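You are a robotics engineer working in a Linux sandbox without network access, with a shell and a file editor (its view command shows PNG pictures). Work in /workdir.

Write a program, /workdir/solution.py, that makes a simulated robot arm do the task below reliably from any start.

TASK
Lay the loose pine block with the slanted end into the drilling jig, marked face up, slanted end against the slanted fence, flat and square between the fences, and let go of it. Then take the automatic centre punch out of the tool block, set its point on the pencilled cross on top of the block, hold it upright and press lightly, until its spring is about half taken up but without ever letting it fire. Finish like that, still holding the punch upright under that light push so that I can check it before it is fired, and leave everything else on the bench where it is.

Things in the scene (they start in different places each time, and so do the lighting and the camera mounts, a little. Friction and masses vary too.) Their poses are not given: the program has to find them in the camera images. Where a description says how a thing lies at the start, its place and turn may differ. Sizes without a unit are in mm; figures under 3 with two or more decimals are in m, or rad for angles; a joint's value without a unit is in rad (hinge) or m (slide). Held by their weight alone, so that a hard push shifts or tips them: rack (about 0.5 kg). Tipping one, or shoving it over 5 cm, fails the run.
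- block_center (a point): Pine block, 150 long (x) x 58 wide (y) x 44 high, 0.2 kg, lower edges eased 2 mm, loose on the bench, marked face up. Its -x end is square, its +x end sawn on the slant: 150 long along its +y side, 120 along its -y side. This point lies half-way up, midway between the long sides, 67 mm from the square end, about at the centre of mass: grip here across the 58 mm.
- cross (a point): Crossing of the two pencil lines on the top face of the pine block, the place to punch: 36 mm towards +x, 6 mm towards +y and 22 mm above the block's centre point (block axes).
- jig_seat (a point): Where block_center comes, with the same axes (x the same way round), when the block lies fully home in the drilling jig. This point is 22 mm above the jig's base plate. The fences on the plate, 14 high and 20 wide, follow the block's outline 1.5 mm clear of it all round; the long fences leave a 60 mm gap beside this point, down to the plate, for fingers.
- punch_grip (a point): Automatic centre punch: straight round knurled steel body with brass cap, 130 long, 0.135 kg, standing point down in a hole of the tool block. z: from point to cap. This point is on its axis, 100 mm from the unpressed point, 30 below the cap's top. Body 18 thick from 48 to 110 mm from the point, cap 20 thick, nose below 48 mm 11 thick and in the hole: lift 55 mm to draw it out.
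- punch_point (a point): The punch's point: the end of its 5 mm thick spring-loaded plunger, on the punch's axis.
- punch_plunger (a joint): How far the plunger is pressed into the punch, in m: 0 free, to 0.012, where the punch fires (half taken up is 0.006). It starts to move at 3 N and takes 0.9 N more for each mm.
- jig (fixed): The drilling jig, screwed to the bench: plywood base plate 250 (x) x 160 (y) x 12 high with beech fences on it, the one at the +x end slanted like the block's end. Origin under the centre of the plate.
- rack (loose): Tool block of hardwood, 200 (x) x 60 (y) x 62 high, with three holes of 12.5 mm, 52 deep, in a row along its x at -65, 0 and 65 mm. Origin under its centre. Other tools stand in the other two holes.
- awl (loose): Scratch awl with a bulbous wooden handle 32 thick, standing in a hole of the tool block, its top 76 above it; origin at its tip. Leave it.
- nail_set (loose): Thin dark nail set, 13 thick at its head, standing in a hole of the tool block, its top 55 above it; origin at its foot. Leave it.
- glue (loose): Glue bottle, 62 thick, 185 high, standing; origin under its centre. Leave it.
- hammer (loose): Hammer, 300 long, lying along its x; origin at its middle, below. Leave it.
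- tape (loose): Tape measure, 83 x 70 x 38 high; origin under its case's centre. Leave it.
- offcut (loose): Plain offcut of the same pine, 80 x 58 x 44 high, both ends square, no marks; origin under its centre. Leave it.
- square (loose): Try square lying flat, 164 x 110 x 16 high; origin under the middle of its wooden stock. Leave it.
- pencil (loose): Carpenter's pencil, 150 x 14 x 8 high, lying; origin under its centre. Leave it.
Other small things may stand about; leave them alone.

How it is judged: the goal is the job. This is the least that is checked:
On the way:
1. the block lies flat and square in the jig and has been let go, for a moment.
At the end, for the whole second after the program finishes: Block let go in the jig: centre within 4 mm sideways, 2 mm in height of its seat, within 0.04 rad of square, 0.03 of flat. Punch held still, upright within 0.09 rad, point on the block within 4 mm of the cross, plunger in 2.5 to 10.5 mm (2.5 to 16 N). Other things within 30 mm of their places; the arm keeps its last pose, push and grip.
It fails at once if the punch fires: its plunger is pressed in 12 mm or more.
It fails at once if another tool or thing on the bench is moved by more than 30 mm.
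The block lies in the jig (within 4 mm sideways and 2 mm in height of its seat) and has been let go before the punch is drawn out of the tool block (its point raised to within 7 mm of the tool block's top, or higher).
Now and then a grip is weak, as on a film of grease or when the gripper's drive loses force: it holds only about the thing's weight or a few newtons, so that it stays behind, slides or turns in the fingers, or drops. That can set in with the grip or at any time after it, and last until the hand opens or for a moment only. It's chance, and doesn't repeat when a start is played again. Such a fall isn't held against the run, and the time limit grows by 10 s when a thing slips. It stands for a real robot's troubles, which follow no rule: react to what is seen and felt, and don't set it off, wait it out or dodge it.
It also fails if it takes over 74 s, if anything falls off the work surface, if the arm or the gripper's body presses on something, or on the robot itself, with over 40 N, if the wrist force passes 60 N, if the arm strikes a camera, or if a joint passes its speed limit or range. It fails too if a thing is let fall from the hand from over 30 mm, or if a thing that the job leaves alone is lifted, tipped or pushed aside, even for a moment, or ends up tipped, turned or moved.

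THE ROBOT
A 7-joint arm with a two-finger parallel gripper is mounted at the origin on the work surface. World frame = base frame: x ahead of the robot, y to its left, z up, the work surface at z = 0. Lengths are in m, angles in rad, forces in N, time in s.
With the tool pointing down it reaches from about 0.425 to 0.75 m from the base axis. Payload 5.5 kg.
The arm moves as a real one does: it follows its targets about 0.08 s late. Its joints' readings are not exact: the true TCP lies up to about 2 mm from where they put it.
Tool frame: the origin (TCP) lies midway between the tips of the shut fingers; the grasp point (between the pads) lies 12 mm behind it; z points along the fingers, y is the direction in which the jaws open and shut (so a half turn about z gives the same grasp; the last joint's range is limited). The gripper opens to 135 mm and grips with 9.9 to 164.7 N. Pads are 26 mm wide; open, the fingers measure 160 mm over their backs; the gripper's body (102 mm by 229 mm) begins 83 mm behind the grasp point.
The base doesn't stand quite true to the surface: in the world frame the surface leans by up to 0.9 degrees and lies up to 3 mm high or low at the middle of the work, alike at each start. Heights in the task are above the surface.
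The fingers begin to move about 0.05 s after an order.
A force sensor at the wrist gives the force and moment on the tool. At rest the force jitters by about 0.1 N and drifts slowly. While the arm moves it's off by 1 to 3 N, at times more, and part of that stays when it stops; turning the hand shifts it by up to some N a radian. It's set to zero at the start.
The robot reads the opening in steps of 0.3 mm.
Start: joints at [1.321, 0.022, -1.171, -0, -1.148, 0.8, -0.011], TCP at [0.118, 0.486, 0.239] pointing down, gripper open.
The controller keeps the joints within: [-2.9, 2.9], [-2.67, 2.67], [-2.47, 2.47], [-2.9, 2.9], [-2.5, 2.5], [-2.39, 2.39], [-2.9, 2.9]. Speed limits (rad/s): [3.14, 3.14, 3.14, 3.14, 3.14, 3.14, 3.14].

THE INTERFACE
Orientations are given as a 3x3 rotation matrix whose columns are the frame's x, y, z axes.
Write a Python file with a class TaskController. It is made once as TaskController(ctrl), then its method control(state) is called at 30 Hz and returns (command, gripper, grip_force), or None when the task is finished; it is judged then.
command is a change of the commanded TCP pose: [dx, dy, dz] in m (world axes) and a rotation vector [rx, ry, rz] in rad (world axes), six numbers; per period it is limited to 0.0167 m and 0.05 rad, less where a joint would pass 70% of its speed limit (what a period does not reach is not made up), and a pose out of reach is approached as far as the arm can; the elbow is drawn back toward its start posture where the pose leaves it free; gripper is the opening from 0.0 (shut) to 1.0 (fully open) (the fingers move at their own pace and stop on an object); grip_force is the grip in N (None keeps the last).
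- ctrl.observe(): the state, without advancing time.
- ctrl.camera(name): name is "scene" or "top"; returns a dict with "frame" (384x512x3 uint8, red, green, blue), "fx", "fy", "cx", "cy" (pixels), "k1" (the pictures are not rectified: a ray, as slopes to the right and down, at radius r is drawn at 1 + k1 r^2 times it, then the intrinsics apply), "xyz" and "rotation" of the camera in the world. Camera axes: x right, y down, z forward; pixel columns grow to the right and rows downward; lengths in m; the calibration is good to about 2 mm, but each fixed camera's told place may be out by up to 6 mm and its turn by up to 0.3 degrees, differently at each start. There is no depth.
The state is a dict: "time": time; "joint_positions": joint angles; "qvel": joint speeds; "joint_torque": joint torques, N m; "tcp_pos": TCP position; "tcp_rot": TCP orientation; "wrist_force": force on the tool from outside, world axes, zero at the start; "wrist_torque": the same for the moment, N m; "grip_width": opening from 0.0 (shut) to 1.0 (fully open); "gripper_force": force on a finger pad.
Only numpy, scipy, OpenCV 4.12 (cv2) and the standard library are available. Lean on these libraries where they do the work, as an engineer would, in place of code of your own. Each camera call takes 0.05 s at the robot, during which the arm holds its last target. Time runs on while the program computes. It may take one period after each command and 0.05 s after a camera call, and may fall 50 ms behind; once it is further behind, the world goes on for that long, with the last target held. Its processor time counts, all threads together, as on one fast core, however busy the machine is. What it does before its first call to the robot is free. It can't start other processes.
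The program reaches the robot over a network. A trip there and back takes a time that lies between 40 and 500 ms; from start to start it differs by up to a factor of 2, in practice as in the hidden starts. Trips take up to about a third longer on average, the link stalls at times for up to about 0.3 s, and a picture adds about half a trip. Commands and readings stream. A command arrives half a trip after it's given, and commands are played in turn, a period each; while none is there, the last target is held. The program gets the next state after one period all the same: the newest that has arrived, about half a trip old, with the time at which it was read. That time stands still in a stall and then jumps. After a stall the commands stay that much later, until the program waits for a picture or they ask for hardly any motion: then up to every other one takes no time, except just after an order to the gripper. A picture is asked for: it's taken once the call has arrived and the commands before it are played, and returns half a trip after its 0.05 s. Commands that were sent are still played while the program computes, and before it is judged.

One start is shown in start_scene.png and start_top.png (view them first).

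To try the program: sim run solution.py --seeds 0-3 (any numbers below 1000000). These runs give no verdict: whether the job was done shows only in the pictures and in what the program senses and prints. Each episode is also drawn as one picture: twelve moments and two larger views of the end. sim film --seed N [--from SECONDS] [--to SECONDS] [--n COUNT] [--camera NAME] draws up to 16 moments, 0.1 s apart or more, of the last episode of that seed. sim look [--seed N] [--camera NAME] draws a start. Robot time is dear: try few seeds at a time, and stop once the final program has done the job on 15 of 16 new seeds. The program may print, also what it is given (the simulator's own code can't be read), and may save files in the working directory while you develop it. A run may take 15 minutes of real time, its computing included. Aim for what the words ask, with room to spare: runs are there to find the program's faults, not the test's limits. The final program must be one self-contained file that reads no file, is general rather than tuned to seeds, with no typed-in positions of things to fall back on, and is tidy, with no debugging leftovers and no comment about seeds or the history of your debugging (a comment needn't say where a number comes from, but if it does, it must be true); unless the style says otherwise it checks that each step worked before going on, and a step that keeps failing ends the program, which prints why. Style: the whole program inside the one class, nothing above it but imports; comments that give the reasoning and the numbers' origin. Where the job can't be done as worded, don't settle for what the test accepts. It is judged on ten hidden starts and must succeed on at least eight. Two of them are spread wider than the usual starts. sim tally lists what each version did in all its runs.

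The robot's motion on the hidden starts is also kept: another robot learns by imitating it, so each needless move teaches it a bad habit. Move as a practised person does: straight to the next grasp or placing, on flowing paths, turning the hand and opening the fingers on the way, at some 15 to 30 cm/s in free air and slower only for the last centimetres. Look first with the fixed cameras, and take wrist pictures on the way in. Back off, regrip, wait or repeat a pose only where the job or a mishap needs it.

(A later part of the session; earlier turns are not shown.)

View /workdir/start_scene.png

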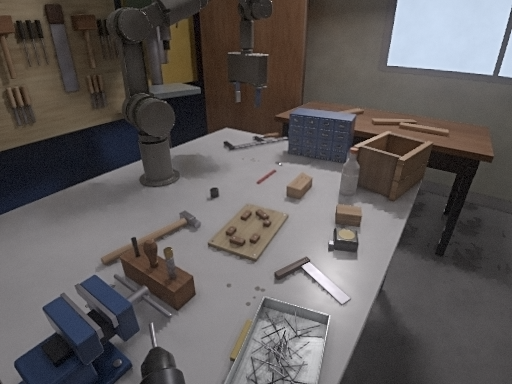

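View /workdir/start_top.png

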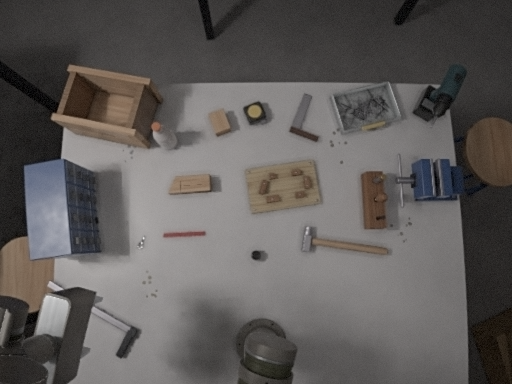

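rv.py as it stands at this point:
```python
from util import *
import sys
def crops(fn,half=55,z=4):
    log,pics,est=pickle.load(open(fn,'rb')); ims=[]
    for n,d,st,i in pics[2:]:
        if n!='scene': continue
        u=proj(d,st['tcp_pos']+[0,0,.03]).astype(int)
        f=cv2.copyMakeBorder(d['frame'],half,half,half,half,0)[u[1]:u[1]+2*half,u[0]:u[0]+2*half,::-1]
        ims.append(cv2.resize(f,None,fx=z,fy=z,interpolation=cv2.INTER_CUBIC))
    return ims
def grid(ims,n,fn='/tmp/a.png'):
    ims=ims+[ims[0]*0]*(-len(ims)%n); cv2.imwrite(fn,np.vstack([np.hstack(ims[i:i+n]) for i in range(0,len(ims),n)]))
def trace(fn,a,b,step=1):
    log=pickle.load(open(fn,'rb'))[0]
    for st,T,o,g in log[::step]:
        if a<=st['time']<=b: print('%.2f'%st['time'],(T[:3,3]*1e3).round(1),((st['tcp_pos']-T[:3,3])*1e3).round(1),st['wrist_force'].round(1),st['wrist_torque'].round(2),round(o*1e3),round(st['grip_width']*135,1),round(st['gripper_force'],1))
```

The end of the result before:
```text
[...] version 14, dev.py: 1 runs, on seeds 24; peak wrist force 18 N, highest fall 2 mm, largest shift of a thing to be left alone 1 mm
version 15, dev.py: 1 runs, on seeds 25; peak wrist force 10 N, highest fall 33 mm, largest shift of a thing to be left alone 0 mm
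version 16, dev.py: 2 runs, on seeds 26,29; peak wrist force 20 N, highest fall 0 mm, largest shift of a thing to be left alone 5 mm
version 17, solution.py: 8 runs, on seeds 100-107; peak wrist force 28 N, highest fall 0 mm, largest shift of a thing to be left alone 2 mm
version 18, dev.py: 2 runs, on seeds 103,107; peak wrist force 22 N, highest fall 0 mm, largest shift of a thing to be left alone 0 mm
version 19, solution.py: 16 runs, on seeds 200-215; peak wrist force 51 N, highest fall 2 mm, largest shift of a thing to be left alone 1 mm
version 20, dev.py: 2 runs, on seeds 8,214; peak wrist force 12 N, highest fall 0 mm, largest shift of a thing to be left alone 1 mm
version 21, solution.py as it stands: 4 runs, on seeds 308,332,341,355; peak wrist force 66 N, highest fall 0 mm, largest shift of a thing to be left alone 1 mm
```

```bash
cd /workdir && sim look --seed 341 --camera top; sim look --seed 341 --camera scene; ls -t *.png | head; cat scan.py; cat t20.py; cat off.py; ls data | tr '\n' ' '
```

```text
picture: /workdir/pics/look_167.png
picture: /workdir/pics/look_168.png
start_scene.png
start_top.png
from off import *
import subprocess,re,sys
d=load(0); c=start(0)
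for sd in range(int(sys.argv[1]),int(sys.argv[2])):
    f=re.search(r'/\S+png',subprocess.run(f'sim look --seed {sd} --camera top',shell=True,capture_output=True,text=True).stdout)[0]
    d['top']['frame']=cv2.imread(f)[...,::-1].copy(); c.ctrl.d=d; v=c.picture('top')
    for name,o,h,t,tk in (("jig", c.box(250, 160), 0.012, np.pi, ()),("rack", c.box(200, 60), 0.062, np.pi, [("jig", 0.1)]),("block", c.BLOCK_OUTLINE, 0.044, 2 * np.pi, [("jig", 0.1), ("rack", 0.06)])):
        s,c.est[name]=c.search(v,o,h,t,tk)
        if s<.78: print('LOW',sd,name,round(s,2))
    B=c.est['block']; ext=abs(B[1,3])+.114*abs(B[1,1])+.034*abs(B[1,0])
    if ext>.53: print(sd,B[:2,3].round(2),'extent %.3f'%ext,flush=True)
from off import *
from rv import grid
ims=[]
for sd in range(12):
    c=start(sd); v=c.picture('top'); X,Y=np.meshgrid(np.arange(.72,.40,-.001),np.arange(-.38,-.70,-.001),indexing='ij')
    P=c.apply(c.est['bench'],np.dstack([X,Y,X*0+.089])); im=np.clip(c.sample(v['rgb'],c.project('top',P),cv2.INTER_CUBIC)[...,::-1]*190/v['white'],0,255).astype(np.uint8).copy()
    R=c.relief_at(c.relief,np.dstack([X,Y]))
    for h,col in((.11,(0,0,255)),(.14,(0,255,0))): cv2.drawContours(im,cv2.findContours(np.uint8(R>h),cv2.RETR_LIST,cv2.CHAIN_APPROX_NONE)[0],-1,col,1)
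    ims.append(cv2.resize(im,None,fx=1.4,fy=1.4))
grid(ims,4)
from util import *
import importlib,solution,time
class Fake:
    def __init__(s,d): s.d=d
    def camera(s,n): return s.d[n]
    def observe(s): return s.d['st']
def pr(*a): print(*[round(float(x),3) if isinstance(x,(float,np.floating)) else (x*1e3).round(1) if isinstance(x,np.ndarray) and x.shape==(6,) else x for x in a],end=' | ')
def start(sd,verbose=False):
    c=solution.TaskController(Fake(load(sd))); c.state=c.ctrl.observe()
    if verbose: c.note=pr
    c.survey(); c.target=c.tcp(); return c
if __name__=='__main__':
  E=[]
  for sd in range(30):
    t=time.process_time(); print(sd,end=' '); c=start(sd,True); r,g=c.choose_block_grip(); c.opening=.082; p=c.pose('bench','block',r,g); c.route(p,.08,0,.045); t=time.process_time()-t
    c.target=p; c.declare('held',np.linalg.inv(g),[1]*6); c.opening=.058;c.route(c.raised(c.seated(),.038),.056+g[2,3],.035,.002,c.apply(c.est['held'],c.underside))
    print(round(t,2)); E.append(np.r_[c.difference(c.prior['scene'][0],c.est['scene']),c.difference(c.prior['top'][0],c.est['top']),c.difference(c.prior['bench'][0],c.est['bench'])[2:5]]*1e3)
  print(np.mean(E,0).round(1),np.std(E,0).round(1),sep='\n')
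g10.pkl g103.pkl g107.pkl g11.pkl g13.pkl g14.pkl g15.pkl g16.pkl g17.pkl g29.pkl g5.pkl g6.pkl g7.pkl g8.pkl g9.pkl h12.pkl h17.pkl h4.pkl h8.pkl i20.pkl i21.pkl i22.pkl i23.pkl i24.pkl i25.pkl i26.pkl i29.pkl j214.pkl j8.pkl p3.pkl r3.pkl s0.pkl s1.pkl s10.pkl s11.pkl s12.pkl s13.pkl s14.pkl s15.pkl s16.pkl s17.pkl s18.pkl s19.pkl s2.pkl s20.pkl s21.pkl s22.pkl s23.pkl s24.pkl s25.pkl s26.pkl s27.pkl s28.pkl s29.pkl s3.pkl s4.pkl s5.pkl s6.pkl s7.pkl s8.pkl s9.pkl
```

```bash
cd /workdir && python3 -c "
import cv2,numpy as np
a=cv2.imread('pics/look_167.png');b=cv2.imread('pics/look_168.png');print(a.shape,b.shape)
cv2.imwrite('/tmp/a.png',np.hstack([cv2.resize(a,None,fx=1.8,fy=1.8,interpolation=cv2.INTER_CUBIC),cv2.resize(b,None,fx=1.8,fy=1.8,interpolation=cv2.INTER_CUBIC)]))"
```

View /tmp/a.png

```text
(384, 512, 3) (384, 512, 3)
```

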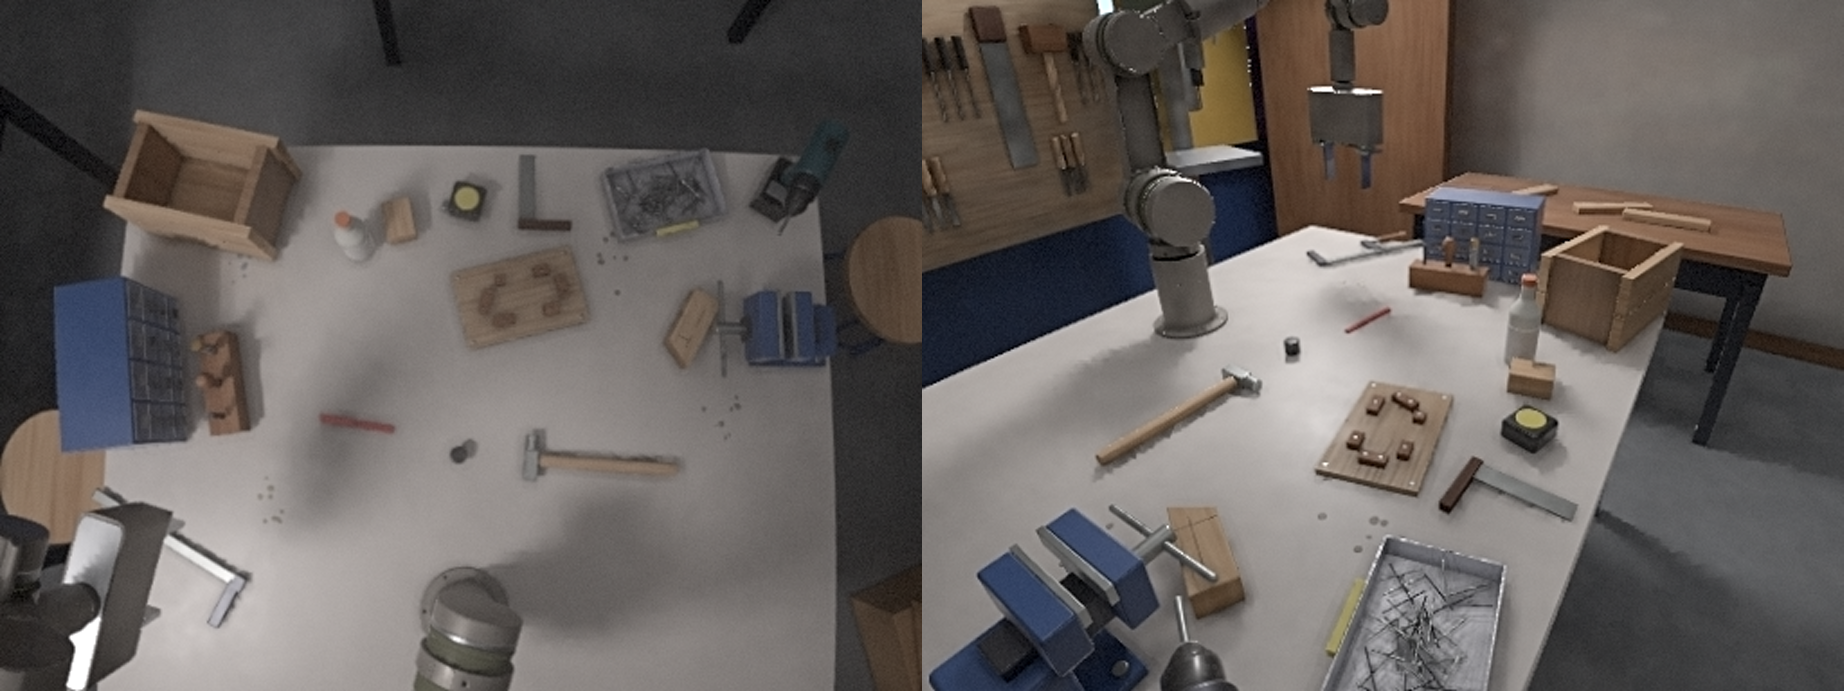

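```bash
cd /workdir && cat > scan2.py <<'E'
from off import *
import subprocess,re,sys,os,pickle
d=load(0); c=start(0); out={}
for sd in range(int(sys.argv[1]),int(sys.argv[2])):
    f=re.search(r'/\S+png',subprocess.run(f'sim look --seed {sd} --camera top',shell=True,capture_output=True,text=True).stdout)[0]
    d['top']['frame']=cv2.imread(f)[...,::-1].copy(); c.ctrl.d=d; v=c.picture('top'); r={}
    for name,o,h,t,tk in (("jig", c.box(250, 160), 0.012, np.pi, ()),("rack", c.box(200, 60), 0.062, np.pi, [("jig", 0.1)]),("block", c.BLOCK_OUTLINE, 0.044, 2 * np.pi, [("jig", 0.1), ("rack", 0.06)])):
        s,c.est[name]=c.search(v,o,h,t,tk); T=c.est[name]; r[name]=(T[0,3],T[1,3],np.arctan2(T[1,0],T[0,0]),s)
    r['f']=f; out[sd]=r
pickle.dump(out,open(f'data/scan{sys.argv[1]}.pkl','wb'))
E
time python3 scan2.py 1000 1200 2>&1 | tail -3
python3 - <<'E'
import pickle,numpy as np
o=pickle.load(open('/workdir/data/scan1000.pkl','rb'))
for n in('jig','rack','block'):
    A=np.array([r[n] for r in o.values()]); R=np.hypot(A[:,0],A[:,1]); B=np.arctan2(A[:,1],A[:,0])
    print(n,'x',A[:,0].min().round(2),A[:,0].max().round(2),'y',A[:,1].min().round(2),A[:,1].max().round(2),'r',R.min().round(2),R.max().round(2),'b',B.min().round(2),B.max().round(2),'score',np.sort(A[:,3])[:4].round(2))
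    for sd,r in o.items():
        if r[n][1]<-0.37: print('  ',sd,np.round(r[n],3))
E
```

```text
jig x 0.41 0.72 y -0.18 0.13 r 0.41 0.72 b -0.28 0.25 score [0.79 0.82 0.84 0.85]
rack x 0.37 0.66 y -0.46 0.46 r 0.46 0.74 b -0.84 0.83 score [0.57 0.57 0.7  0.73]
   1003 [ 0.452 -0.372  2.88   0.879]
   1029 [ 0.396 -0.392  3.011  0.853]
   1037 [ 0.42  -0.376  2.749  0.894]
   1040 [ 0.404 -0.448  2.487  0.837]
   1049 [ 0.408 -0.372  3.011  0.875]
   1060 [ 0.472 -0.408  2.88   0.845]
   1067 [ 0.404 -0.408  2.487  0.858]
   1073 [ 0.444 -0.464  0.262  0.855]
   1074 [ 0.4   -0.408  2.618  0.839]
   1075 [ 0.532 -0.436  0.     0.831]
   1076 [ 0.452 -0.404  0.     0.838]
   1080 [ 0.552 -0.4    0.     0.764]
   1085 [ 0.424 -0.428  2.618  0.858]
   1088 [ 0.56  -0.46   0.131  0.771]
   1092 [ 0.396 -0.424  2.487  0.806]
   1101 [ 0.54  -0.4    2.88   0.857]
   1107 [ 0.484 -0.38   2.749  0.902]
   1109 [ 0.544 -0.42   0.     0.868]
   1110 [ 0.472 -0.424  2.88   0.866]
   1112 [ 0.4   -0.388  2.356  0.897]
   1118 [ 0.432 -0.44   2.749  0.812]
   1121 [ 0.58  -0.408  0.131  0.87 ]
   1136 [ 0.564 -0.38   0.     0.89 ]
   1143 [ 0.452 -0.432  0.524  0.827]
   1146 [ 0.484 -0.384  2.749  0.847]
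   1154 [ 0.42  -0.392  2.88   0.839]
   1156 [ 0.432 -0.44   2.749  0.868]
   1157 [ 0.552 -0.424  0.131  0.829]
   1158 [ 0.52  -0.404  0.131  0.852]
   1159 [ 0.492 -0.404  2.88   0.84 ]
   1161 [ 0.472 -0.428  0.131  0.857]
   1172 [ 0.508 -0.408  2.749  0.89 ]
   1174 [ 0.5   -0.372  0.131  0.867]
   1178 [ 0.448 -0.436  3.011  0.839]
   1180 [ 0.432 -0.444  3.011  0.852]
   1184 [ 0.564 -0.4    2.618  0.569]
block x 0.36 0.67 y -0.48 0.46 r 0.45 0.75 b -0.85 0.77 score [0.58 0.79 0.79 0.8 ]
   1002 [ 0.424 -0.44  -1.833  0.856]
   1011 [ 0.404 -0.42   2.618  0.827]
   1026 [ 0.412 -0.468  0.393  0.867]
   1036 [ 0.428 -0.404  2.749  0.871]
   1043 [ 0.428 -0.42   2.225  0.852]
   1050 [ 0.592 -0.384  0.393  0.866]
   1061 [ 0.388 -0.372 -1.571  0.865]
   1063 [ 0.452 -0.404 -0.524  0.841]
   1068 [ 0.432 -0.456  2.487  0.853]
   1083 [ 0.488 -0.372  0.916  0.878]
   1089 [ 0.444 -0.456 -2.88   0.826]
   1093 [ 0.464 -0.392 -2.225  0.869]
   1094 [ 0.532 -0.476 -3.011  0.797]
   1103 [ 0.432 -0.404 -0.524  0.837]
   1111 [ 0.56  -0.396 -2.88   0.865]
   1120 [ 0.48  -0.388  1.702  0.844]
   1125 [ 0.388 -0.432 -2.356  0.862]
   1126 [ 0.548 -0.416 -2.88   0.828]
   1128 [ 0.448 -0.412 -0.785  0.855]
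   1152 [ 0.408 -0.444  0.916  0.875]
   1165 [ 0.44  -0.472  0.785  0.839]
   1166 [ 0.448 -0.372 -1.309  0.839]
   1189 [ 0.444 -0.388 -1.047  0.872]
   1191 [ 0.54  -0.428  1.44   0.861]
   1194 [ 0.408 -0.408 -0.262  0.871]

real	8m20.611s
user	1m18.357s
sys	0m1.677s
```

```bash
cd /workdir && python3 - <<'E'
import pickle,numpy as np,cv2
o=pickle.load(open('/workdir/data/scan1000.pkl','rb'))
low=[sd for sd,r in o.items() if min(r[n][3] for n in('jig','rack','block'))<.76]
for sd in low: print(sd,{n:np.round(o[sd][n],2).tolist() for n in('jig','rack','block')})
L=(low+[1088,1094,1191,1075,1165,1073])[:9]
ims=[]
for sd in L:
    im=cv2.resize(cv2.imread(o[sd]['f'])[40:330],None,fx=1.3,fy=1.3,interpolation=cv2.INTER_CUBIC); cv2.putText(im,str(sd),(5,25),0,.8,(0,255,255),2); ims.append(im)
while len(ims)%3: ims.append(ims[0]*0)
cv2.imwrite('/tmp/a.png',np.vstack([np.hstack(ims[i:i+3]) for i in range(0,len(ims),3)]))
E
```

View /tmp/a.png

```text
1016 {'jig': [0.54, -0.09, 1.57, 0.89], 'rack': [0.47, 0.34, 2.62, 0.75], 'block': [0.57, -0.32, 2.09, 0.8]}
1031 {'jig': [0.53, 0.05, 1.7, 0.89], 'rack': [0.41, 0.34, 2.88, 0.81], 'block': [0.4, -0.24, 0.79, 0.58]}
1036 {'jig': [0.54, -0.02, 1.31, 0.9], 'rack': [0.51, 0.44, 0.0, 0.73], 'block': [0.43, -0.4, 2.75, 0.87]}
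1081 {'jig': [0.53, -0.02, 1.44, 0.82], 'rack': [0.59, 0.26, 2.88, 0.57], 'block': [0.54, -0.29, -2.09, 0.8]}
1163 {'jig': [0.54, -0.02, 1.57, 0.87], 'rack': [0.5, -0.36, 0.0, 0.7], 'block': [0.59, 0.38, 2.88, 0.83]}
1184 {'jig': [0.62, -0.04, 1.83, 0.88], 'rack': [0.56, -0.4, 2.62, 0.57], 'block': [0.58, 0.3, 1.57, 0.86]}
```

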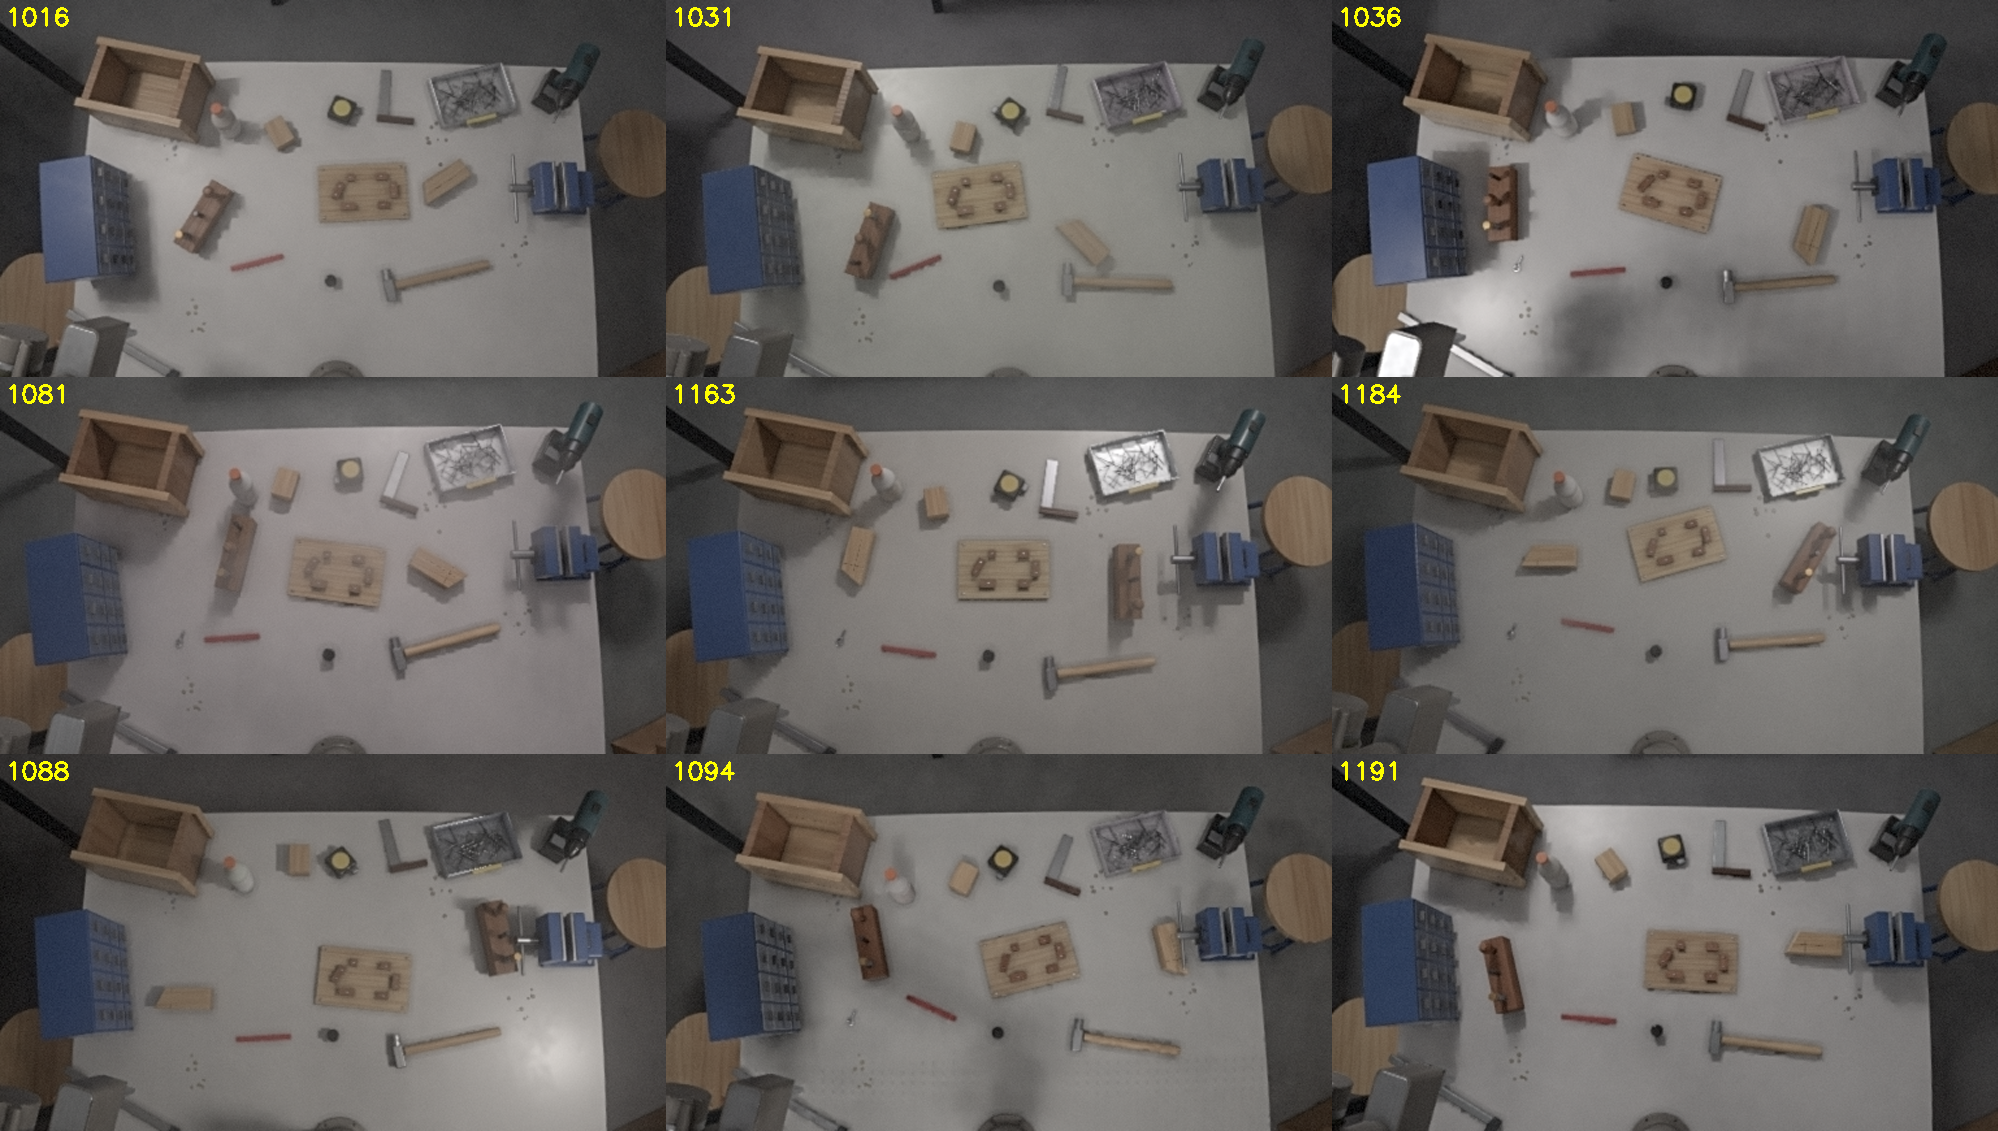

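```bash
cd /workdir && cp solution.py v7.py && cat > t21.py <<'E'
from off import *
import pickle,sys
from multiprocessing import Pool
o=pickle.load(open('data/scan1000.pkl','rb'))
d=load(0); c=start(0)
def search(view, wood, outline, height, turn, taken):
    self=c
    grid = self.grid[40:230, 35:-35]
    footprint = np.min([self.sample(wood, self.project(view["camera"], self.apply(
        self.est["bench"], np.dstack([grid, np.full(grid.shape[:2], z)])))) for z in (0, height)], 0)
    allowed = abs(np.linalg.norm(grid, axis=2) - 0.57) < 0.26
    for xy, radius in taken: allowed &= np.linalg.norm(grid - xy, axis=2) > radius
    outline = np.asarray(outline) / 1e3 / self.CELL
    half = int(np.linalg.norm(outline, axis=1).max()) + 6
    S=[]; Y=np.arange(0, turn, np.radians(7.5))
    for yaw in Y:
        inside = np.zeros((2 * half + 1,) * 2, np.uint8)
        corners = outline @ self.frame(turn=(0, 0, yaw))[:2, :2].T
        cv2.fillConvexPoly(inside, np.int32(np.round(16 * (corners[:, ::-1] + half))), 1, shift=4)
        ring = cv2.dilate(inside, cv2.getStructuringElement(cv2.MORPH_ELLIPSE, (11, 11))) - inside
        S.append(cv2.filter2D(footprint, -1, np.float32(inside / inside.sum() - ring / ring.sum())) * allowed)
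    S=np.array(S); k,i,j=np.unravel_index(S.argmax(),S.shape); far=np.linalg.norm(grid-grid[i,j],axis=2)>.07
    dy=abs((Y-Y[k]+np.pi)%(2*np.pi)-np.pi)
    return S.max(),grid[i,j],Y[k],(S*far).max(),(S[dy>2.5].max() if turn>4 else 0)
V={'old':lambda h:np.clip(h/.14-.3,0,1),'a':lambda h:np.clip(h/.1-.3,0,1),'b':lambda h:np.clip(h/.08-.5,0,1),'c':lambda h:np.clip(h/.11-.35,0,1)}
def one(sd):
    d['top']['frame']=cv2.imread(o[sd]['f'])[...,::-1].copy(); c.ctrl.d=d; v=c.picture('top'); R=[]
    for f in V.values():
        w=f(v['hue']); j=search(v,w,c.box(250,160),.012,np.pi,[]); r=search(v,w,c.box(200,60),.062,np.pi,[(j[1],.1)]); b=search(v,w,c.BLOCK_OUTLINE,.044,2*np.pi,[(j[1],.1),(r[1],.06)])
        R.append([(x[0],x[3],x[0]-x[3],np.hypot(*(x[1]-o[sd][n][:2])),x[0]-x[4],abs((x[2]-o[sd][n][2]+np.pi/2)%np.pi-np.pi/2)) for n,x in zip(('jig','rack','block'),(j,r,b))])
    return R
with Pool(4) as p: R=np.array(p.map(one,list(o)))
S=np.array(list(o))
for k,n in enumerate(V):
    for m,t in enumerate(('jig','rack','block')):
        r=R[:,k,m]; i=np.argsort(r[:,2])[:4]; f=np.argsort(r[:,4])[:3]
        print(n,t,'min',np.sort(r[:,0])[:3].round(2),'runner max',r[:,1].max().round(2),'margins',r[i,2].round(2),S[i],'moved',(r[:,3]>.012).sum(),'flip',r[f,4].round(3),S[f])
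E
nproc; time python3 t21.py
```

```bash
cd /workdir && cat > t22.py <<'E'
from off import *
from rv import grid
ims=[]
for sd in (0,3,11):
    c=start(sd)
    H=c.frame((.545,-.481,.089))
    for cam in('top','scene'):
        v=c.picture(cam); p=c.project(cam,c.apply(c.est['bench'],H[:3,3])); r=45 if cam=='top' else 75; k=300/r
        x0,y0=int(p[0]-r),int(p[1]-r)
        M=np.array([[k,0,-k*x0],[0,k,-k*y0]],float)
        im=cv2.warpAffine(np.clip(v['rgb'][...,::-1]*190/v['white'],0,255).astype(np.uint8),M,(600,600),flags=cv2.INTER_CUBIC)
        for q in [(.45,-.481,.089),(.635,-.481,.089),(.545,-.465,.089),(.545,-.527,.089)]:
            u=c.project(cam,c.apply(c.est['bench'],q)); cv2.circle(im,tuple(np.int32(M@np.r_[u,1])),2,(0,0,255),-1)
        ims.append(im)
cv2.imwrite('/tmp/a.png',np.vstack([np.hstack(ims[0::2]),np.hstack(ims[1::2])]))
E
python3 t22.py
```

View /tmp/a.png

```text
4
old jig min [0.79 0.82 0.84] runner max 0.5 margins [0.36 0.38 0.38 0.39] [1151 1081 1067 1121] moved 0 flip [0.789 0.819 0.838] [1151 1081 1192]
old rack min [0.57 0.57 0.7 ] runner max 0.62 margins [0.02 0.04 0.11 0.17] [1184 1081 1163 1036] moved 0 flip [0.565 0.569 0.699] [1081 1184 1163]
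old block min [0.58 0.79 0.79] runner max 0.64 margins [0.04 0.19 0.21 0.21] [1031 1010 1022 1000] moved 0 flip [0.014 0.022 0.025] [1059 1095 1016]
a jig min [0.82 0.82 0.83] runner max 0.53 margins [0.32 0.35 0.36 0.36] [1036 1177 1172 1085] moved 0 flip [0.818 0.819 0.827] [1172 1177 1187]
a rack min [0.65 0.71 0.74] runner max 0.65 margins [0.04 0.09 0.14 0.15] [1036 1144 1081 1184] moved 0 flip [0.65  0.714 0.74 ] [1036 1144 1081]
a block min [0.78 0.8  0.8 ] runner max 0.65 margins [0.21 0.21 0.22 0.22] [1022 1163 1072 1165] moved 0 flip [0.019 0.03  0.034] [1095 1182 1192]
b jig min [0.83 0.83 0.83] runner max 0.53 margins [0.33 0.36 0.37 0.37] [1036 1177 1172 1085] moved 0 flip [0.826 0.828 0.835] [1172 1177 1187]
b rack min [0.67 0.73 0.76] runner max 0.66 margins [0.06 0.1  0.16 0.16] [1036 1144 1081 1184] moved 0 flip [0.668 0.726 0.764] [1036 1144 1184]
b block min [0.79 0.82 0.82] runner max 0.65 margins [0.22 0.22 0.23 0.23] [1022 1163 1072 1189] moved 0 flip [0.02  0.03  0.035] [1095 1182 1019]
c jig min [0.85 0.85 0.85] runner max 0.52 margins [0.36 0.37 0.38 0.38] [1036 1177 1172 1121] moved 0 flip [0.847 0.852 0.852] [1172 1187 1177]
c rack min [0.67 0.67 0.7 ] runner max 0.64 margins [0.09 0.09 0.11 0.14] [1184 1081 1036 1144] moved 0 flip [0.671 0.671 0.695] [1081 1184 1036]
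c block min [0.75 0.82 0.84] runner max 0.65 margins [0.2  0.22 0.23 0.23] [1031 1022 1072 1081] moved 0 flip [0.022 0.025 0.031] [1095 1059 1016]

real	1m20.643s
user	4m59.638s
sys	0m5.396s
```

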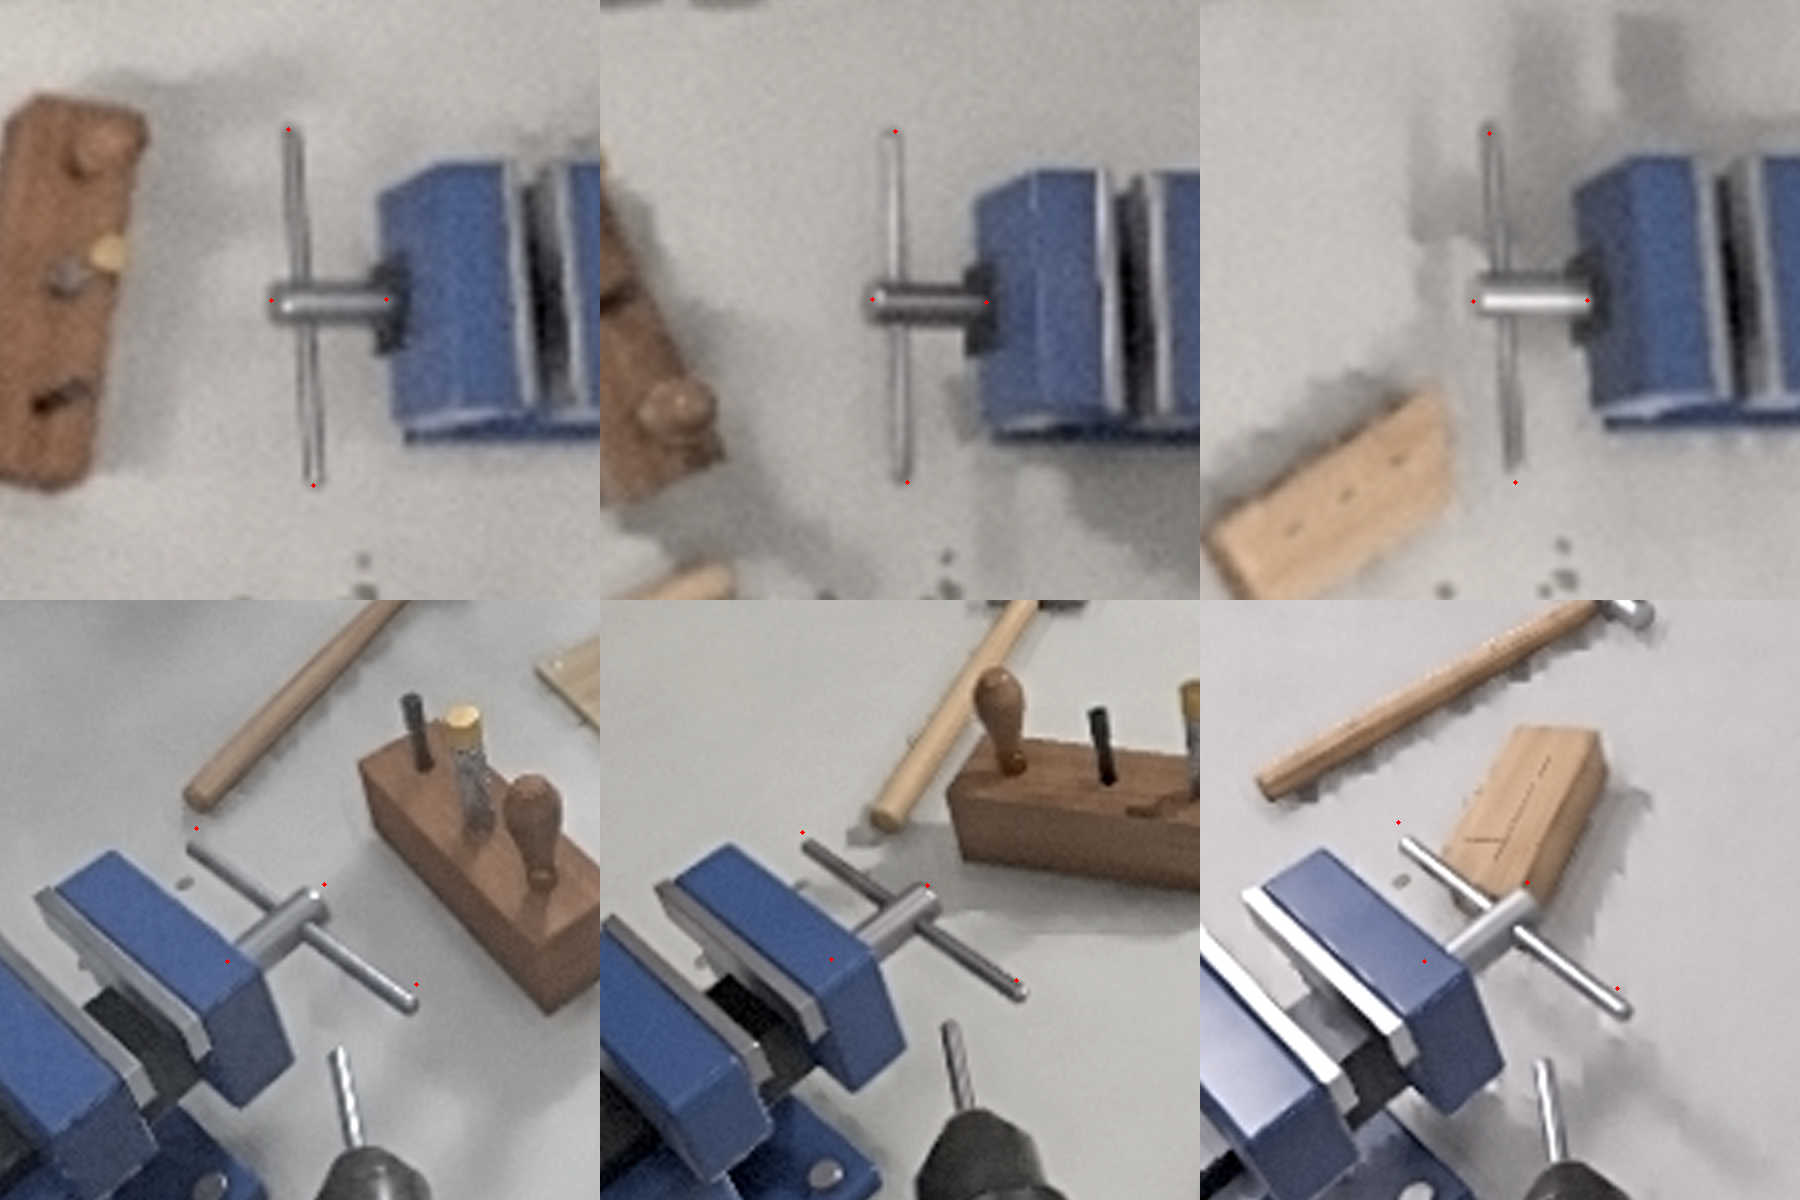

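```bash
cd /workdir && cat > t23.py <<'E'
from off import *
from scipy.optimize import least_squares
def laid(c,s,T):
    n=s['normals']@T[:3,:3].T
    return dict(s,normals=n,offsets=s['offsets']+n@T[:3,3],**{k:c.apply(T,s[k]) for k in('starts','ends','centre')})
# hand-read pixels (in the 600 px zooms) of the bar's ends and the spindle's end
obs={0:dict(top=[(291,128),(315,487),(272,304)],scene=[(414,1007-600),(188,846-600),(318,898-600)]),
     3:dict(top=[(893-600,128),(904-600,485),(870-600,302)],scene=[(1025-600,996-600),(804-600,843-600),(930-600,897-600)]),
     11:dict(top=[(1489-1200,125),None,(1477-1200,294)],scene=[(1629-1200,1015-600),(1402-1200,841-600),(1528-1200,900-600)])}
for sd,ob in obs.items():
    c=start(sd); P={}
    for cam in ob:
        p=c.project(cam,c.apply(c.est['bench'],(.545,-.481,.089))); r=45 if cam=='top' else 75; k=300/r
        P[cam]=[None if q is None else np.array(q)/k+(int(p[0]-r),int(p[1]-r)) for q in ob[cam]]
    for i in range(3):
        if P['top'][i] is None: continue
        f=least_squares(lambda x:np.concatenate([c.project(cam,c.apply(c.est['bench'],x))-P[cam][i] for cam in P]),(.5,-.48,.08)); print(sd,i,(f.x*1e3).round(1),f.fun.round(1))
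for L,dia,sp in((180,10,22),):
  out=[]
  for sd in range(30):
    c=start(sd); S=[laid(c,c.prism(c.disc(dia),-L/2,L/2),c.frame(turn=(0,np.pi/2,0))),laid(c,c.prism(c.disc(sp),-12,45),c.frame(turn=(np.pi/2,0,0)))]
    c.declare('handle',c.frame((.545,-.484,.08)),[.01,.01,.01,0,0.02,.02]); V=[c.picture(n) for n in('top','scene')]
    for reach in(3,2,1.2):
        for v in V: c.sight(v,['bench','handle'],S,[],reach)
        c.solve(['handle'],reach/4)
    out.append(np.r_[c.difference(np.eye(4),c.est['handle'])*1e3,[c.sightings[(n,'bench','handle')]['swell'] for n in('top','scene')]])
  print(np.round(out,1)); print(np.median(out,0).round(1),np.std(out,0).round(1))
E
python3 t23.py
```

```text
0 0 [ 637.7 -487.    79.8] [ 0.2  0.1  0.1 -0. ]
0 1 [ 448.7 -487.4   79.7] [0.5 0.3 0.4 0. ]
0 2 [ 543.5 -469.7   81.4] [0.4 0.3 0.3 0. ]
3 0 [ 639.7 -481.7   81.4] [-0.3 -0.3 -0.3  0. ]
3 1 [ 449.4 -482.2   81.1] [-0.1 -0.  -0.  -0. ]
3 2 [ 545.5 -466.2   81.1] [-0.2 -0.1 -0.2 -0. ]
11 0 [ 643.3 -484.1   78.7] [-0.4 -0.3 -0.2  0. ]
11 2 [ 549.9 -469.9   83. ] [0. 0. 0. 0.]
[[ 544.2 -486.6   79.3   -0.    11.5   -4.6    0.2    0.1]
 [ 547.7 -482.7   76.6    0.    -2.1    0.3    0.3    0. ]
 [ 548.2 -484.5   78.4   -0.    -1.8   -1.6   -0.5    0. ]
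 [ 544.5 -481.1   79.1   -0.    -8.3   -3.3    0.2   -0.1]
 [ 548.2 -484.    79.1    0.     2.4    0.3   -0.    -0. ]
 [ 548.  -484.8   78.9   -0.    -6.2    0.8    0.2    0. ]
 [ 551.4 -483.9   80.5   -0.     9.7    2.5    0.2   -0.2]
 [ 544.5 -482.4   78.9   -0.     9.6    1.3    0.3   -0.2]
 [ 546.2 -484.3   79.9   -0.    10.1    5.     0.1   -0.6]
 [ 546.4 -486.1   79.4   -0.     2.8    7.4   -0.2   -0.5]
 [ 543.6 -483.3   74.8   -0.     9.4    0.5    0.    -0.2]
 [ 552.6 -484.2   81.1    0.    14.8   -3.4    0.    -0.1]
 [ 544.8 -484.2   79.4    0.    37.6    7.4   -0.4   -0. ]
 [ 546.7 -484.5   78.3   -0.    -1.2    1.5   -0.6    0. ]
 [ 546.5 -480.9   76.2    0.    -6.3   -0.6   -0.1   -0.1]
 [ 548.9 -487.5   79.6    0.    31.2   14.2   -0.5   -0. ]
 [ 550.7 -486.1   83.1    0.     8.4    0.9   -0.4    0. ]
 [ 546.2 -481.5   77.3    0.    -1.4    3.5    0.1    0.1]
 [ 551.  -486.1   79.8   -0.     8.7   -2.6    0.2    0. ]
 [ 549.5 -482.2   81.2    0.   -10.8   -1.3   -0.2    0.1]
 [ 549.2 -484.3   82.6   -0.    17.6    3.8   -0.2    0.2]
 [ 543.3 -483.2   78.9    0.    -2.8   -4.5    0.3   -0. ]
 [ 546.5 -483.5   82.7   -0.    -6.2   -6.9   -0.4    0. ]
 [ 546.6 -486.3   78.1    0.     4.2   -0.9   -0.2   -0. ]
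 [ 544.  -483.9   76.9   -0.   -10.1   -2.6   -0.3    0.2]
 [ 547.1 -486.7   77.5   -0.     8.8    2.2   -0.1    0. ]
 [ 545.4 -480.8   76.8   -0.     0.9   -0.9   -0.    -0.2]
 [ 547.5 -485.    80.    -0.     0.9    1.     0.2   -0.2]
 [ 546.3 -481.4   80.3   -0.    19.     8.7   -0.2   -0. ]
 [ 550.  -487.    77.7    0.     2.1    1.7   -0.7    0. ]]
[ 546.6 -484.2   79.1   -0.     2.6    0.7   -0.    -0. ] [ 2.4  1.9  1.9  0.  11.1  4.3  0.3  0.2]
```

```bash
cd /workdir && cat > t24.py <<'E'
from off import *
import pickle
from itertools import product
from multiprocessing import Pool
o=pickle.load(open('data/scan1000.pkl','rb')); rng=np.random.default_rng(0)
B=np.array([r['block'][:2] for r in o.values()]); B[:,1]=-abs(B[:,1])
N=3000; P=np.c_[B[rng.integers(0,200,N)]+rng.normal(0,.012,(N,2)),rng.uniform(-np.pi,np.pi,N)]
c=start(0); c.est['bench']=np.eye(4)
# only the vise
c.relief[:, c.grid[0,:,1]>-.5]=0; c.relief[c.grid[:,0,0]>.7]=0; c.keep_out=cv2.dilate(c.relief, cv2.getStructuringElement(cv2.MORPH_ELLIPSE, (7, 7)))
H=np.array([(.547+x,-.484,.08,.005) for x in np.arange(-.09,.091,.005)]+[(.547,-.484+y,.08,.011) for y in np.arange(-.04,.0061,.005)])
def gap(T,op,op2=None):
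    p=c.apply(np.linalg.inv(T),H[:,:3]); lo=(op if op2 is None else op2)/2; hi=op/2+.013
    d=np.c_[abs(p[:,0])-.013,abs(abs(p[:,1])-(lo+hi)/2)-(hi-lo)/2,p[:,2]].clip(0)
    return (np.linalg.norm(d,axis=1)-H[:,3]).min()
U=np.array([(-0.067 + a * (0.135 + 0.52 * y), y, 0) for a in np.linspace(0, 1, 25) for y in np.linspace(-0.029, 0.029, 11)])
def over(Bk): return (np.linalg.norm(c.apply(Bk,U)[:,None,:2]-H[:,:2],axis=2)-H[:,3]).min()
def grip(lying,shift,height,along,clear,leanfirst):
    turned=c.down; s=np.sign(shift)
    if leanfirst: lean=np.clip(shift/.118,-.22,.22); aside=shift-lean*.118
    else: aside=np.clip(shift,-.026,.026); lean=(shift-aside)/.118
    op=.082+2*abs(aside); 
    first=lying@c.frame((along,aside+s*(.012-clear),max(height,.006+.08*abs(lean))),(-lean,0,0))@turned
    g=c.frame((along,0,height))@turned
    return op,first,lying@c.frame((0,shift+s*(.012-clear),0))@g,g
def slide(pick,Bk):
    if over(Bk)>.004: return 0
    best=9
    for a in np.arange(0,2*np.pi,np.pi/8):
        for L in np.arange(.01,.121,.01):
            if L>=best: break
            M=c.frame((L*np.cos(a),L*np.sin(a),.012))
            if gap(M@pick,.058)<.002 or c.overlap(M@pick,.058)>0: break
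            if over(M@Bk)>.006: best=L; break
    return best
def ok(lying,opt,axial):
    op,first,pick,g=grip(lying,*opt)
    if c.overlap(pick,op)>0: return False
    path=[first] if axial else [c.frame((0,0,h))@first for h in(0,.02,.04,.055,.07)]
    return min([gap(T,op) for T in path]+[gap(pick,op,.058)])>.002 and slide(pick,pick@np.linalg.inv(g))<1
def one(p):
    lying=c.frame((*p[:2],0),(0,0,p[2]))
    if c.apply(lying,U)[:,1].min()<-.535 and .47<p[0]<.62: return None
    if np.hypot(p[0]-.547,max(0,p[1]+.484))>.2 or p[1]>-.35: return [1]*7
    S=np.arange(-4,5)*.013; Hs=(.016,.022,.028)
    cur=min(product(S,Hs,[0],[.012],[0]),key=lambda q:400*c.overlap(grip(lying,*q)[2],grip(lying,*q)[0])+100*(q[1]-.016)+40*abs(q[0]))
    op,first,pick,g=grip(lying,*cur)
    r0=min([gap(c.frame((0,0,h))@first,op) for h in(0,.02,.04,.055,.07)]+[gap(pick,op,.058)])>0 and over(pick@np.linalg.inv(g))>0
    if r0 and ok(lying,cur,0): return [1]*7
    f=lambda al,cl,lf,ax:any(ok(lying,q,ax) for q in product(S,Hs,al,cl,lf))
    A=(0,-.013,.013)
    return [r0,f([0],[.012],[0],0),f(A,[.012],[0],0),f([0],[.012,.005],[0],0),f(A,[.012,.005],[0],0),f(A,[.012,.005],[0,1],1),f((0,-.013,.013,-.026,.026,-.04,.04),[.012,.005],[0,1],1)]
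with Pool(4) as p: R=p.map(one,P,chunksize=20)
keep=[r is not None for r in R]; R=np.array([r for r in R if r is not None],float)
print(len(R),'fail % of all starts:',dict(zip(('now','slide','+along','+clear','+both','+axial','+far along'),(50*(1-R.mean(0))).round(2))))
pickle.dump((P[keep],R),open('data/study.pkl','wb'))
E
time OMP_NUM_THREADS=1 python3 t24.py
```

```text
2982 fail % of all starts: {'now': np.float64(3.82), 'slide': np.float64(1.78), '+along': np.float64(1.19), '+clear': np.float64(1.51), '+both': np.float64(0.99), '+axial': np.float64(0.77), '+far along': np.float64(0.37)}

real	0m7.764s
user	0m27.282s
sys	0m0.167s
```

```bash
cd /workdir && python3 - <<'E'
s=open('t24.py').read()
a=s.index("    return [r0,f("); b=s.index("with Pool")
s=s[:a]+'''    base=f((0,-.012,.012),[.012],[0],0); far=lambda sh,cl:any(ok(lying,q,0) for q in product(sh,Hs[1:],(-.024,.024,-.036,.036),cl,[0]))
    return [r0,base,base or far([0],[.012]),base or far([0,.013,-.013],[.012]),base or far(S,[.012]),f((0,-.012,.012),[.012,.006],[0],0) or far([0],[.012,.006]),f((0,-.012,.012),[.007],[0],0) or base]
'''+s[b:].replace("('now','slide','+along','+clear','+both','+axial','+far along')","('now','along12','far noshift','far 13','far any','far noshift+clear','along12+clear7')")
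open('t25.py','w').write(s)
E
OMP_NUM_THREADS=1 python3 t25.py
```

```text
2982 fail % of all starts: {'now': np.float64(3.82), 'along12': np.float64(1.19), 'far noshift': np.float64(0.91), 'far 13': np.float64(0.89), 'far any': np.float64(0.59), 'far noshift+clear': np.float64(0.79), 'along12+clear7': np.float64(1.11)}
```

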